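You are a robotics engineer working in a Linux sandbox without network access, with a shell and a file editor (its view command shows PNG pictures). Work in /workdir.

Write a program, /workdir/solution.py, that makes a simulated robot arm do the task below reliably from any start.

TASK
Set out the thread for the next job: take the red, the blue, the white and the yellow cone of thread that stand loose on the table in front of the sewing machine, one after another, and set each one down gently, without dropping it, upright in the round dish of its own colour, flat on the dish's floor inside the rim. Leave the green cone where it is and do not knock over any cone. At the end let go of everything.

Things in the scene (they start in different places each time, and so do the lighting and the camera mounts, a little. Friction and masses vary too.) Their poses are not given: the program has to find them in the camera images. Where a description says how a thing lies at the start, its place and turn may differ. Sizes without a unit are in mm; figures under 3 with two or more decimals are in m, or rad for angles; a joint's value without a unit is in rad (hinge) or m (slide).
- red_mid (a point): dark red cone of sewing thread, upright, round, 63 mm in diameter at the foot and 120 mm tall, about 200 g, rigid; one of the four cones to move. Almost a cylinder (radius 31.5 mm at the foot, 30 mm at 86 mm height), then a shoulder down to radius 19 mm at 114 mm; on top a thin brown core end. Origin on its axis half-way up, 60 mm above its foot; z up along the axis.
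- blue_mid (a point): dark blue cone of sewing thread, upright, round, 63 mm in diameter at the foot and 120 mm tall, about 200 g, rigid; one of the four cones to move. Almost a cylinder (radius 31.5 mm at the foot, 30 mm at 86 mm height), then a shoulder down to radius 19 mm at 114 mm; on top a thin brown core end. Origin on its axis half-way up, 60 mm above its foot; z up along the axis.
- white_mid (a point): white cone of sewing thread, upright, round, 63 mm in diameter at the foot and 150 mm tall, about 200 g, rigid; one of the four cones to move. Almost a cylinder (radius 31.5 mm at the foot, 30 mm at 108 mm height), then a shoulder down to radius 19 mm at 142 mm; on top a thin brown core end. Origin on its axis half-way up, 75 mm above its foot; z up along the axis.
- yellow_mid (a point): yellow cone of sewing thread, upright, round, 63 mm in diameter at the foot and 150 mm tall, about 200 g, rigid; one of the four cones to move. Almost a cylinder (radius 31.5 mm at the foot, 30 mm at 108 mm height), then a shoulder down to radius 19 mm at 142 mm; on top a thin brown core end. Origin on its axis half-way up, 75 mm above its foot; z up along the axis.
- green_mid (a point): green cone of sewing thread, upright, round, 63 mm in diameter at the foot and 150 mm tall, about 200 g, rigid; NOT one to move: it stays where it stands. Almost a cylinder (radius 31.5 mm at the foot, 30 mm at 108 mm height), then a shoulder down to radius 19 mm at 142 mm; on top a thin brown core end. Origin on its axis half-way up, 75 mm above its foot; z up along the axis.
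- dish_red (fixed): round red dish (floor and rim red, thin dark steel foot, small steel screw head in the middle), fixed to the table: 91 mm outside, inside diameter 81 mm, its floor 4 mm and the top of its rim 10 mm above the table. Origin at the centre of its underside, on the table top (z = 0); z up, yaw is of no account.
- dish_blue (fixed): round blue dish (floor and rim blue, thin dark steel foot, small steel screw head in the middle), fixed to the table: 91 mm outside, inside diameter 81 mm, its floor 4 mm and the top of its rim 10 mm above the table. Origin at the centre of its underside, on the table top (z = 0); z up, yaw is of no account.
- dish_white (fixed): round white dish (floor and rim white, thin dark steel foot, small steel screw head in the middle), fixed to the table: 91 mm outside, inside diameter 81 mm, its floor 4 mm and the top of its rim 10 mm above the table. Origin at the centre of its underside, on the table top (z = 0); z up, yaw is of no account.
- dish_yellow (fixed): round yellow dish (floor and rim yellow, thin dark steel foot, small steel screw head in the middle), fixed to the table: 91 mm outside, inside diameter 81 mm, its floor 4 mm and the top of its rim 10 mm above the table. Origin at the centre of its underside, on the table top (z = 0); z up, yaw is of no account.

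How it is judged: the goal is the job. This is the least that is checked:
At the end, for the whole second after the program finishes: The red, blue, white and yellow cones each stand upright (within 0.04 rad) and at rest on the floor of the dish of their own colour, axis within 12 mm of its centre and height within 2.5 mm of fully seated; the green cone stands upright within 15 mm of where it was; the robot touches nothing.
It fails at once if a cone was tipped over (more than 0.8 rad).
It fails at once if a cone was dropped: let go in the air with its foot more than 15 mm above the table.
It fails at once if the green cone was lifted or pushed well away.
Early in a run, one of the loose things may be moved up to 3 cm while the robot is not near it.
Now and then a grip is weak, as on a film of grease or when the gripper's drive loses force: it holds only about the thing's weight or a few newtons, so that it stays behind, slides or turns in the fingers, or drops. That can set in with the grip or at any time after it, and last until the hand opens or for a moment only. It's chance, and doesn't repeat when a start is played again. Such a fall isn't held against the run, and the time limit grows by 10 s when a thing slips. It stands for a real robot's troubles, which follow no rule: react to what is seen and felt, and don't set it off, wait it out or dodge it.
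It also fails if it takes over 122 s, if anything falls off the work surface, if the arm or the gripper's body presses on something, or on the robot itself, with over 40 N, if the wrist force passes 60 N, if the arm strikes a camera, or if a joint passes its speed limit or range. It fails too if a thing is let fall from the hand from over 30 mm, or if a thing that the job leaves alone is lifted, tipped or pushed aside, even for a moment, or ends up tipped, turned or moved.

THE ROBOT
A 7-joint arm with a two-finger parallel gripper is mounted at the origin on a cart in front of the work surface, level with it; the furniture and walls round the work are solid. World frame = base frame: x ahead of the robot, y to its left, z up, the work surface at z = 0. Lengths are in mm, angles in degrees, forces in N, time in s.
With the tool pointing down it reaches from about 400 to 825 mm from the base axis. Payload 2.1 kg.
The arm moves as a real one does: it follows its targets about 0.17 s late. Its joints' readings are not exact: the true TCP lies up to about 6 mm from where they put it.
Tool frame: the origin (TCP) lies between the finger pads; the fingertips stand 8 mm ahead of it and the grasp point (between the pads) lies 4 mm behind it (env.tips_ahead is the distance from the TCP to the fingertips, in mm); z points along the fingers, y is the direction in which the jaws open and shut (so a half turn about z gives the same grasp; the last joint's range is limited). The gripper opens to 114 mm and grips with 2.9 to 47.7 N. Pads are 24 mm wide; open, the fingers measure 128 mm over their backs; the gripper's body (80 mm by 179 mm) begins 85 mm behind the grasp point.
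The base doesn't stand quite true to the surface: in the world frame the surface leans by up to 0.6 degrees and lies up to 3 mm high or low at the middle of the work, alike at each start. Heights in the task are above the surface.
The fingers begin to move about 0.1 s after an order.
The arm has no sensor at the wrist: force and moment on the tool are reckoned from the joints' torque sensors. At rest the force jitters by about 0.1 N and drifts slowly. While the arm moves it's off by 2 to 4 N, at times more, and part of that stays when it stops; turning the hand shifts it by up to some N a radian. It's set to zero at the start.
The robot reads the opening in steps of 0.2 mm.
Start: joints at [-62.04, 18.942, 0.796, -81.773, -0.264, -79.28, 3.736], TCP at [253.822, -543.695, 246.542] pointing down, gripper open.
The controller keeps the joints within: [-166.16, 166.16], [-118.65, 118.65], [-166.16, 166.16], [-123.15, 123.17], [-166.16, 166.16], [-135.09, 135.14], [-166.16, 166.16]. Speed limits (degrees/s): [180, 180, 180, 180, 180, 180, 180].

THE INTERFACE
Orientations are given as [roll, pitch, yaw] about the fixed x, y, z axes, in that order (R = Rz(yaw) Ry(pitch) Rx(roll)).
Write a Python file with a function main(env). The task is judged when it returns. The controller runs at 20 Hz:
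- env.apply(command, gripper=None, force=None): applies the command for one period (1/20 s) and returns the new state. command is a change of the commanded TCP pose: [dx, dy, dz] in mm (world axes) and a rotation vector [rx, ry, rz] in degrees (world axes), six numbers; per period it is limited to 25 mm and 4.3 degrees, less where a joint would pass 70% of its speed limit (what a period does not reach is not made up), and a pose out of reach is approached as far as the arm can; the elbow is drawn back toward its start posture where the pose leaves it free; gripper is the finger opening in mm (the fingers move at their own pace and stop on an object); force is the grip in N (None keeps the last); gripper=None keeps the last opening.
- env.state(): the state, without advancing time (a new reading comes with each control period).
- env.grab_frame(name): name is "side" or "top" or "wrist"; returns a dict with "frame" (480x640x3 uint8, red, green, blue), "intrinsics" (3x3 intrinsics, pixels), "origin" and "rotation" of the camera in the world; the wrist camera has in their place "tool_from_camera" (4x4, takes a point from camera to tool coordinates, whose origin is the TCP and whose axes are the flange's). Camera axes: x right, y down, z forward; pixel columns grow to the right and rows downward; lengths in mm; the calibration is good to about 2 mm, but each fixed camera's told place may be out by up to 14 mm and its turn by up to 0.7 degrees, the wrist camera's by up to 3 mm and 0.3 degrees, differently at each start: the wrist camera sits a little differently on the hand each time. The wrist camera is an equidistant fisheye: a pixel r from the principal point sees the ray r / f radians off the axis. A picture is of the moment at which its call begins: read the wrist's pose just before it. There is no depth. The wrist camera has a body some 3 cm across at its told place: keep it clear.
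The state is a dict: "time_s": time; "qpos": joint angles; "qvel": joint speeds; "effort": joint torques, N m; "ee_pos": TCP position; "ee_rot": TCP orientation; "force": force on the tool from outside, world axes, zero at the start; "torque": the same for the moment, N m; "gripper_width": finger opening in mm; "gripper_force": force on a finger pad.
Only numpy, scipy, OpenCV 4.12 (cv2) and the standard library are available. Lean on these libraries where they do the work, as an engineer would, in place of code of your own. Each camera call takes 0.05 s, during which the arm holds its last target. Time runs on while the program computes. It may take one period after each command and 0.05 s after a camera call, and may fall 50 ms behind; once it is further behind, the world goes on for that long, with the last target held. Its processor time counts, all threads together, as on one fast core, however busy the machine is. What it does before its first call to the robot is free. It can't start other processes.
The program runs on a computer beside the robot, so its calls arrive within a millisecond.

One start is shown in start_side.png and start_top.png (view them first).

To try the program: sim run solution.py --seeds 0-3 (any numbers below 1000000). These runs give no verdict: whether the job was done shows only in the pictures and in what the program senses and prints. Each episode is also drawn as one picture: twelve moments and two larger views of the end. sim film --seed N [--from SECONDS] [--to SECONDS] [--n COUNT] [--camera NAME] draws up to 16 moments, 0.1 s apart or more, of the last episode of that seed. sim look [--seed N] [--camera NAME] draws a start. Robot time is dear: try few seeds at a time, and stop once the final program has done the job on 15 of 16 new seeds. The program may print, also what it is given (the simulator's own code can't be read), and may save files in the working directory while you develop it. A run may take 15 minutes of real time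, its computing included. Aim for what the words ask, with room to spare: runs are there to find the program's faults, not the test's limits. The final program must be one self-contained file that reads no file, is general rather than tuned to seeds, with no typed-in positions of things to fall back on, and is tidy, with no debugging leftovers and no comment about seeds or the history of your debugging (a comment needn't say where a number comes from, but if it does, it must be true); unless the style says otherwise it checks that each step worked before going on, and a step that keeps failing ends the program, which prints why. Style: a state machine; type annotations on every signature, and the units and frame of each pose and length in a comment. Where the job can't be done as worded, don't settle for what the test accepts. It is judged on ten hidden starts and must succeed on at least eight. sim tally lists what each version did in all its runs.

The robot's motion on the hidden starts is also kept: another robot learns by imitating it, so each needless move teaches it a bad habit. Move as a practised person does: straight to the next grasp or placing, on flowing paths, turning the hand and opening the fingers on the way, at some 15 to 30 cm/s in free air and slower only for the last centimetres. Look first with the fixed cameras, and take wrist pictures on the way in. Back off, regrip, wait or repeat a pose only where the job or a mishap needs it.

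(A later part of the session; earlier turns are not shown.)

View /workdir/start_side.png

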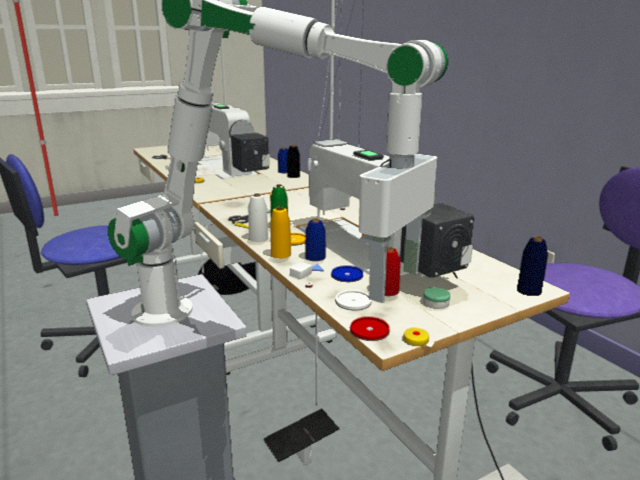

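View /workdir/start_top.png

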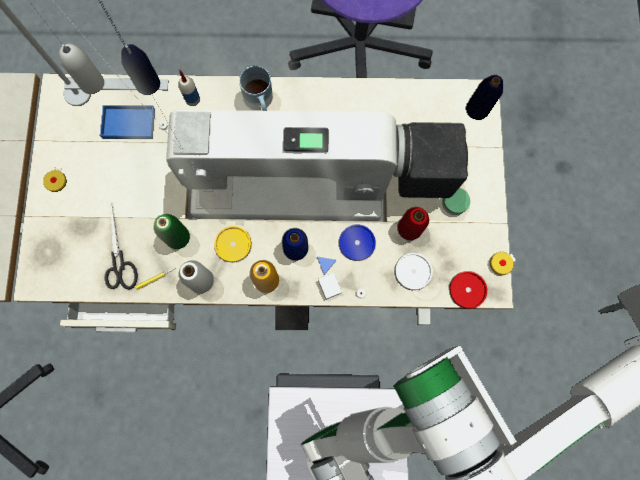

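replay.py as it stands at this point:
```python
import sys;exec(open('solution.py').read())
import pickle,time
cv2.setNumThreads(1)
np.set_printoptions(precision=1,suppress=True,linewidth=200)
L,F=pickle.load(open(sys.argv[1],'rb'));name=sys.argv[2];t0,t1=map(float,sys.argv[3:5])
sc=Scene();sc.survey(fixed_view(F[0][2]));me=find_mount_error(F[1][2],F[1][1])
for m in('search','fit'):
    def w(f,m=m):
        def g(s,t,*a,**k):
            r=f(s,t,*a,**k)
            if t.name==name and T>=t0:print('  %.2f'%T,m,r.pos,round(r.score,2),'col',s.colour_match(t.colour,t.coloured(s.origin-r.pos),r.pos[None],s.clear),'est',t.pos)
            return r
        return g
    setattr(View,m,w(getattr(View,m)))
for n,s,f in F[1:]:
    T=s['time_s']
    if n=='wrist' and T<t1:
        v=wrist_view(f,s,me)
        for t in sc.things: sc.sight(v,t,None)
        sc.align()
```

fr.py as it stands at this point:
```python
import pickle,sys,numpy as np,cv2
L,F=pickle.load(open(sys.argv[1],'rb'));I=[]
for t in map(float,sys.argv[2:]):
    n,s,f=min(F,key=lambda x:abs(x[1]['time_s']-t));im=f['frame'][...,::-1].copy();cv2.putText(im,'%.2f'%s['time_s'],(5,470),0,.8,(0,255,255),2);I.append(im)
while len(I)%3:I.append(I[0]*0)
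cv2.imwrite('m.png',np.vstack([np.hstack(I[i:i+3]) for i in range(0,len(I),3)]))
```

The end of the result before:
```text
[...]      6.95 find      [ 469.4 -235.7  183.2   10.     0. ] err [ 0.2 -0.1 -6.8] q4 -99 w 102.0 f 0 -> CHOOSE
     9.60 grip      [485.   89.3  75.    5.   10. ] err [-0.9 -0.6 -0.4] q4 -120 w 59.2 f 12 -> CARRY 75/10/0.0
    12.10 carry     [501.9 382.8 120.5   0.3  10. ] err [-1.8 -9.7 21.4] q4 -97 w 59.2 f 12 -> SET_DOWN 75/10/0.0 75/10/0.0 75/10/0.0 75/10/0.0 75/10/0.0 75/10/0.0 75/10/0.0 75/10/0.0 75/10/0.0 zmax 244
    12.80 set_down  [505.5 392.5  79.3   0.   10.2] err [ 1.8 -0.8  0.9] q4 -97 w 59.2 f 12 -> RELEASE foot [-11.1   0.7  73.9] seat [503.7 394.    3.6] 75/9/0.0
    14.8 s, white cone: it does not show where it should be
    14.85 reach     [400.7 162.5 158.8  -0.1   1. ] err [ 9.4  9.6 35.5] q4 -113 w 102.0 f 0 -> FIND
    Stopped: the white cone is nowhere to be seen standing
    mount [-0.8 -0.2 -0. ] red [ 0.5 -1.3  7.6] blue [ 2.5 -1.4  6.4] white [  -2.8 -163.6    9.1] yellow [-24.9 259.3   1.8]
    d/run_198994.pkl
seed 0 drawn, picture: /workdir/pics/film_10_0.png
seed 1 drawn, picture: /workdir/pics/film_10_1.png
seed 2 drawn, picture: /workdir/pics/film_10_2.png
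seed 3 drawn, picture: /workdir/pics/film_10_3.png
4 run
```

```bash
cd /workdir; python3 replay.py d/run_198994.pkl "white cone" 0 20 | awk 'NR%2==0'; python3 fr.py d/run_198994.pkl 0 5.95 14.6 14.85 15.8 17.5
```

View /workdir/m.png

```text
  1.65 search [423.4 111.3   0. ] -0.01 col [0.7] est [388.4 156.3   0. ]
  2.05 search [395.5 153.9   0. ] 0.5 col [1.] est [393.  156.4   0. ]
  2.30 search [394.7 155.8   0. ] 0.53 col [1.] est [392.2 155.8   0. ]
  2.50 search [394.  152.9   0. ] 0.54 col [1.] est [391.5 155.4   0. ]
  2.70 search [392.9 152.9   0. ] 0.54 col [1.] est [392.9 155.4   0. ]
  7.75 search [389.5 154.9   0. ] 0.79 col [1.] est [392.  154.9   0. ]
  8.05 search [391.8 152.1   0.6] 0.85 col [1.] est [391.8 153.6   0.6]
  8.25 search [392.2 152.4   1.3] 0.67 col [1.] est [392.2 152.4   1.3]
  8.25 fit [393.  150.8   3. ] 0.59 col [1.] est [392.2 152.4   1.3]
  8.45 search [397.5 149.2   1.9] 0.37 col [1.] est [392.5 151.7   1.9]
  8.65 search [390.  154.2   1.9] 0.24 col [1.] est [392.5 151.7   1.9]
  9.60 search [382.5 111.7   1.9] 0.17 col [1.] est [392.5 151.7   1.9]
  9.85 search [380.  109.2   1.9] 0.15 col [1.] est [392.5 151.7   1.9]
  10.10 search [375.  109.2   1.9] 0.19 col [1.] est [392.5 151.7   1.9]
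  10.35 search [377.5 156.7   1.9] 0.22 col [1.] est [392.5 151.7   1.9]
  10.60 search [347.5 171.7   1.9] 0.1 col [0.9] est [392.5 151.7   1.9]
  10.85 search [362.5 196.7   1.9] 0.02 col [0.7] est [392.5 151.7   1.9]
  11.10 search [347.5 136.7   1.9] 0.17 col [0.7] est [392.5 151.7   1.9]
  11.35 search [392.5 154.2   1.9] 0.35 col [1.] est [392.5 151.7   1.9]
  11.60 search [435.  114.2   1.9] 0.35 col [0.8] est [392.5 151.7   1.9]
  11.85 search [392.5 154.2   1.9] 0.31 col [0.8] est [392.5 151.7   1.9]
  12.80 search [387.5 156.7   1.9] 0.08 col [0.7] est [392.5 151.7   1.9]
  13.10 search [392.5 154.2   1.9] 0.09 col [0.7] est [392.5 151.7   1.9]
  13.50 search [390.  151.7   1.9] 0.14 col [0.8] est [392.5 151.7   1.9]
  13.90 search [390.  154.2   1.9] 0.34 col [0.9] est [392.5 151.7   1.9]
  14.25 search [392.5 154.2   1.9] 0.58 col [1.] est [392.5 151.7   1.9]
  14.45 search [388.  150.2   1.9] 0.82 col [1.] est [392.5 151.7   1.9]
  14.65 search [389.5 152.5   1.1] 0.49 col [1.] est [391.  152.5   1.1]
  14.85 search [389.5 152.5   1.1] 0.47 col [1.] est [391.  152.5   1.1]
  15.15 search [391.  152.5   1.1] 0.48 col [1.] est [391.  152.5   1.1]
  15.45 search [391.  152.5   1.1] 0.48 col [1.] est [391.  152.5   1.1]
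  15.60 search [391.  152.5   1.1] 0.48 col [1.] est [391.  152.5   1.1]
  15.65 search [391.  152.5   1.1] 0.48 col [1.] est [391.  152.5   1.1]
  15.97 search [391.  152.5   1.1] 0.48 col [1.] est [391.  152.5   1.1]
  16.27 search [391.  152.5   1.1] 0.48 col [1.] est [391.  152.5   1.1]
  16.57 search [389.5 152.5   1.1] 0.46 col [1.] est [391.  152.5   1.1]
  16.67 search [391.  152.5   1.1] 0.44 col [1.] est [391.  152.5   1.1]
  16.72 search [391.  152.5   1.1] 0.44 col [1.] est [391.  152.5   1.1]
```

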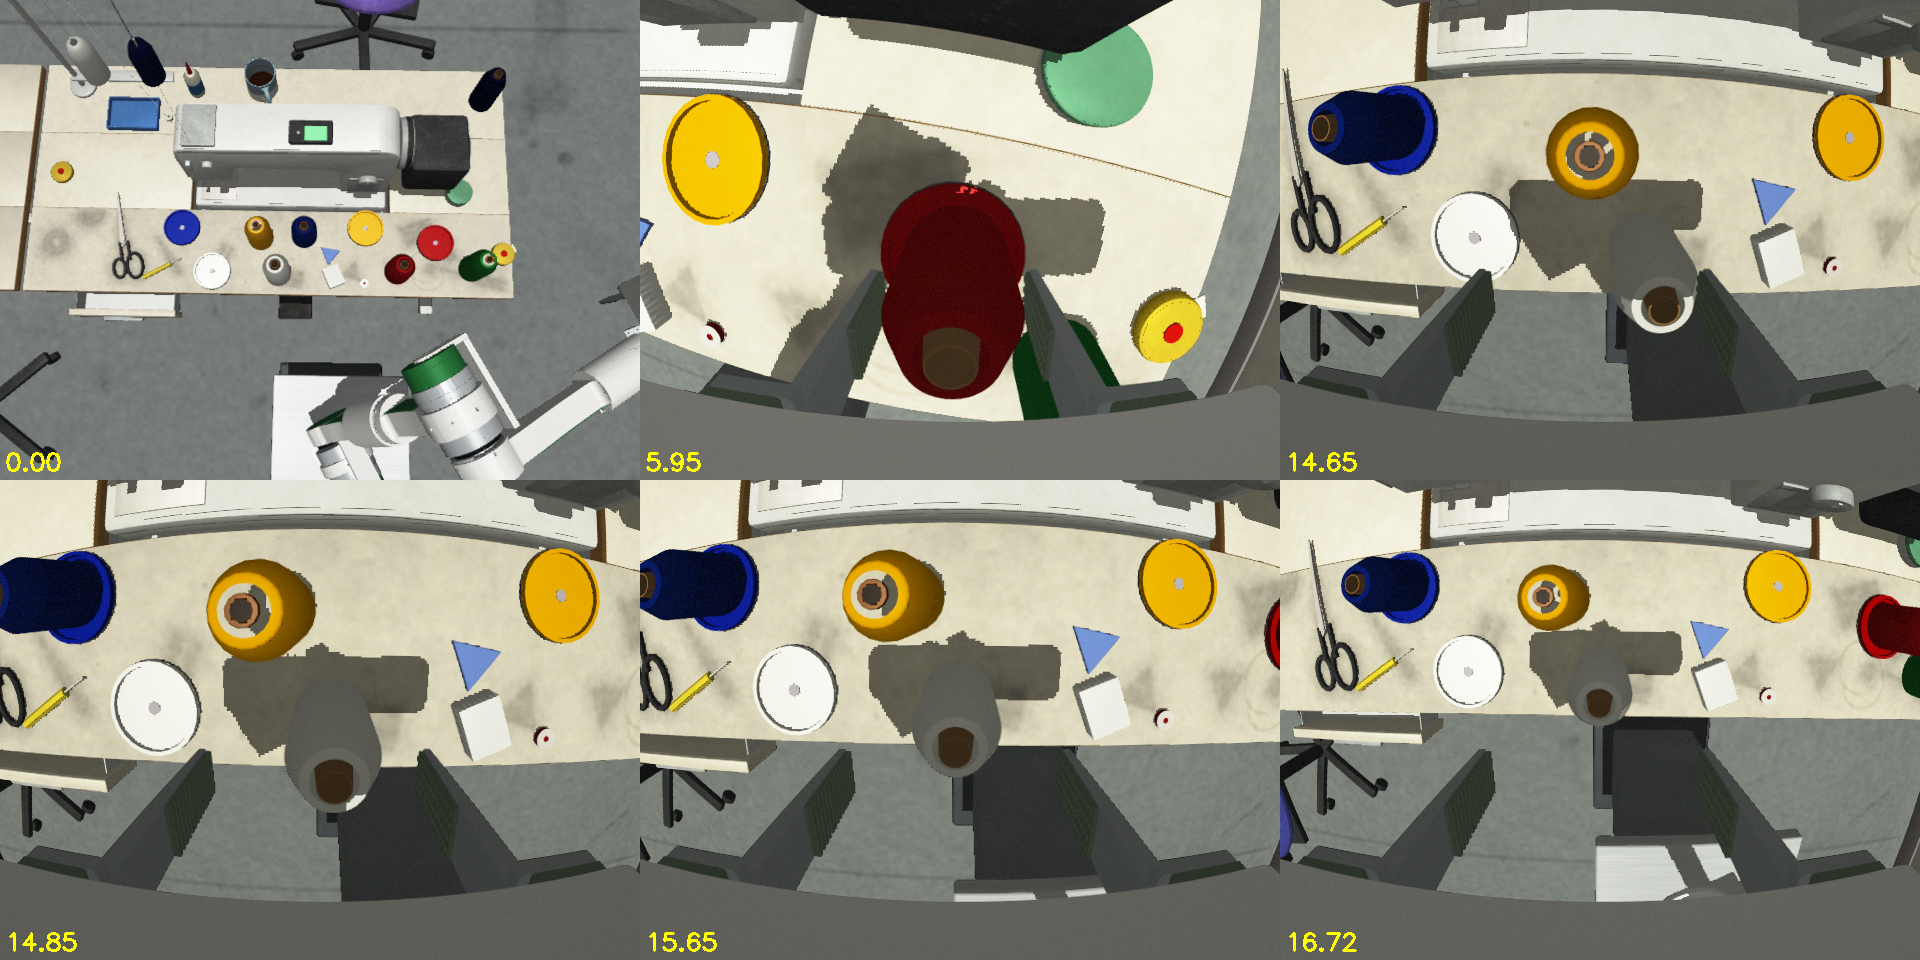

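```bash
cd /workdir; cat > t2.py <<'E'
import pickle
src=open('solution.py').read()
L,F=pickle.load(open('d/run_198994.pkl','rb'));L4,F4=pickle.load(open('d/run_195372.pkl','rb'))
cases=[(F,14.65,'white',150,[390,152.5,0]),(F,14.85,'white',150,[390,152.5,0]),(F,16.72,'white',150,[390,152.5,0]),(F,5.95,'red',120,[470,-236,4]),(F,14.85,'white',10,None),(F,14.85,'yellow',150,None),(F,12.75,'blue',120,[505,393,4]),(F4,16.92,'white',150,[390,158,-3]),(F4,21.92,'yellow',150,[491,-59,-4])]
for k in (40,10,3,1.5,.7):
  exec(src.replace('yy + 40.0',f'yy + ({k} if self.fisheye else 40.)'));o=[];I=[]
  if k==40: sc=Scene();sc.survey(fixed_view(F[0][2]))
  for FF,t,c,h,p in cases:
    n,s,f=min(FF,key=lambda x:abs(x[1]['time_s']-t));v=wrist_view(f,s,find_mount_error(FF[1][2],FF[1][1]));T=Thing(c,h)
    p=np.array(p,float) if p else (sc.dishes if h==10 else sc.cones)[c].pos
    g=grid(45,2.5);a=v.search(T,p,np.eye(3),g,v.clear);a=v.search(T,a.pos,np.eye(3),grid(6,1.5),v.clear);b=v.search(T,a.pos,np.eye(3),g[np.linalg.norm(g,axis=1)>12],v.clear);ft=v.fit(T,a.pos,np.eye(3),v.clear)
    o.append('%.2f/%.2f (%.2f/%.2f)'%(a.score,b.score,ft.score,v.fit(T,b.pos,np.eye(3),v.clear).score))
    P=v.project(T.edges(v.origin-ft.pos)[0]+ft.pos);im=cv2.convertScaleAbs(cv2.resize(f['frame'][...,::-1],None,fx=2.5,fy=2.5),alpha=1.6)
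    for q in P: cv2.circle(im,tuple((q*2.5+.75).round().astype(int)),1,(255,0,255),-1)
    I.append(cv2.getRectSubPix(im,(480,540),tuple((P.max(0)+P.min(0))*1.25)))
  print(k,*o,find_mount_error(F[1][2],F[1][1]).round(1))
cv2.imwrite('m.png',np.vstack([np.hstack(I[i:i+3]) for i in (0,3,6)]))
print(F[1][2]['frame'][450:470,300:330].std((0,1)))
E
python3 t2.py
```

View /workdir/m.png

```text
40 0.50/0.20 (0.50/0.25) 0.47/0.18 (0.60/0.11) 0.45/0.19 (0.58/0.13) 0.51/0.27 (0.71/0.22) 0.87/0.44 (0.62/0.32) 0.91/0.25 (0.77/0.30) 0.71/0.38 (0.70/0.47) 0.74/0.21 (0.81/0.30) 0.85/0.22 (0.78/0.25) [-0.8 -0.2 -0. ]
10 0.62/0.22 (0.51/0.26) 0.59/0.19 (0.62/0.11) 0.56/0.20 (0.58/0.13) 0.66/0.34 (0.72/0.27) 0.90/0.46 (0.64/0.31) 0.92/0.33 (0.76/0.18) 0.78/0.38 (0.68/0.44) 0.82/0.29 (0.81/0.18) 0.88/0.27 (0.79/0.25) [-0.3  0.3 -0. ]
3 0.72/0.23 (0.50/0.25) 0.69/0.19 (0.60/0.11) 0.66/0.20 (0.58/0.12) 0.76/0.35 (0.71/0.26) 0.90/0.47 (0.65/0.33) 0.93/0.39 (0.64/0.21) 0.82/0.38 (0.67/0.27) 0.85/0.38 (0.81/0.22) 0.89/0.35 (0.73/0.15) [ 0.1  0.6 -0. ]
1.5 0.77/0.25 (0.50/0.20) 0.72/0.19 (0.60/0.12) 0.70/0.20 (0.58/0.15) 0.80/0.37 (0.72/0.28) 0.91/0.51 (0.66/0.29) 0.93/0.41 (0.64/0.21) 0.85/0.43 (0.68/0.47) 0.86/0.42 (0.81/0.30) 0.89/0.40 (0.75/0.07) [ 0.2  0.7 -0. ]
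0.7 0.79/0.28 (0.50/0.21) 0.75/0.20 (0.60/0.12) 0.72/0.23 (0.58/0.13) 0.81/0.37 (0.71/0.26) 0.91/0.52 (0.66/0.31) 0.94/0.43 (0.64/0.17) 0.86/0.43 (0.67/0.47) 0.86/0.45 (0.81/0.33) 0.89/0.43 (0.75/0.13) [ 0.3  0.7 -0. ]
[2.05698741 1.9988323  1.99045221]
```

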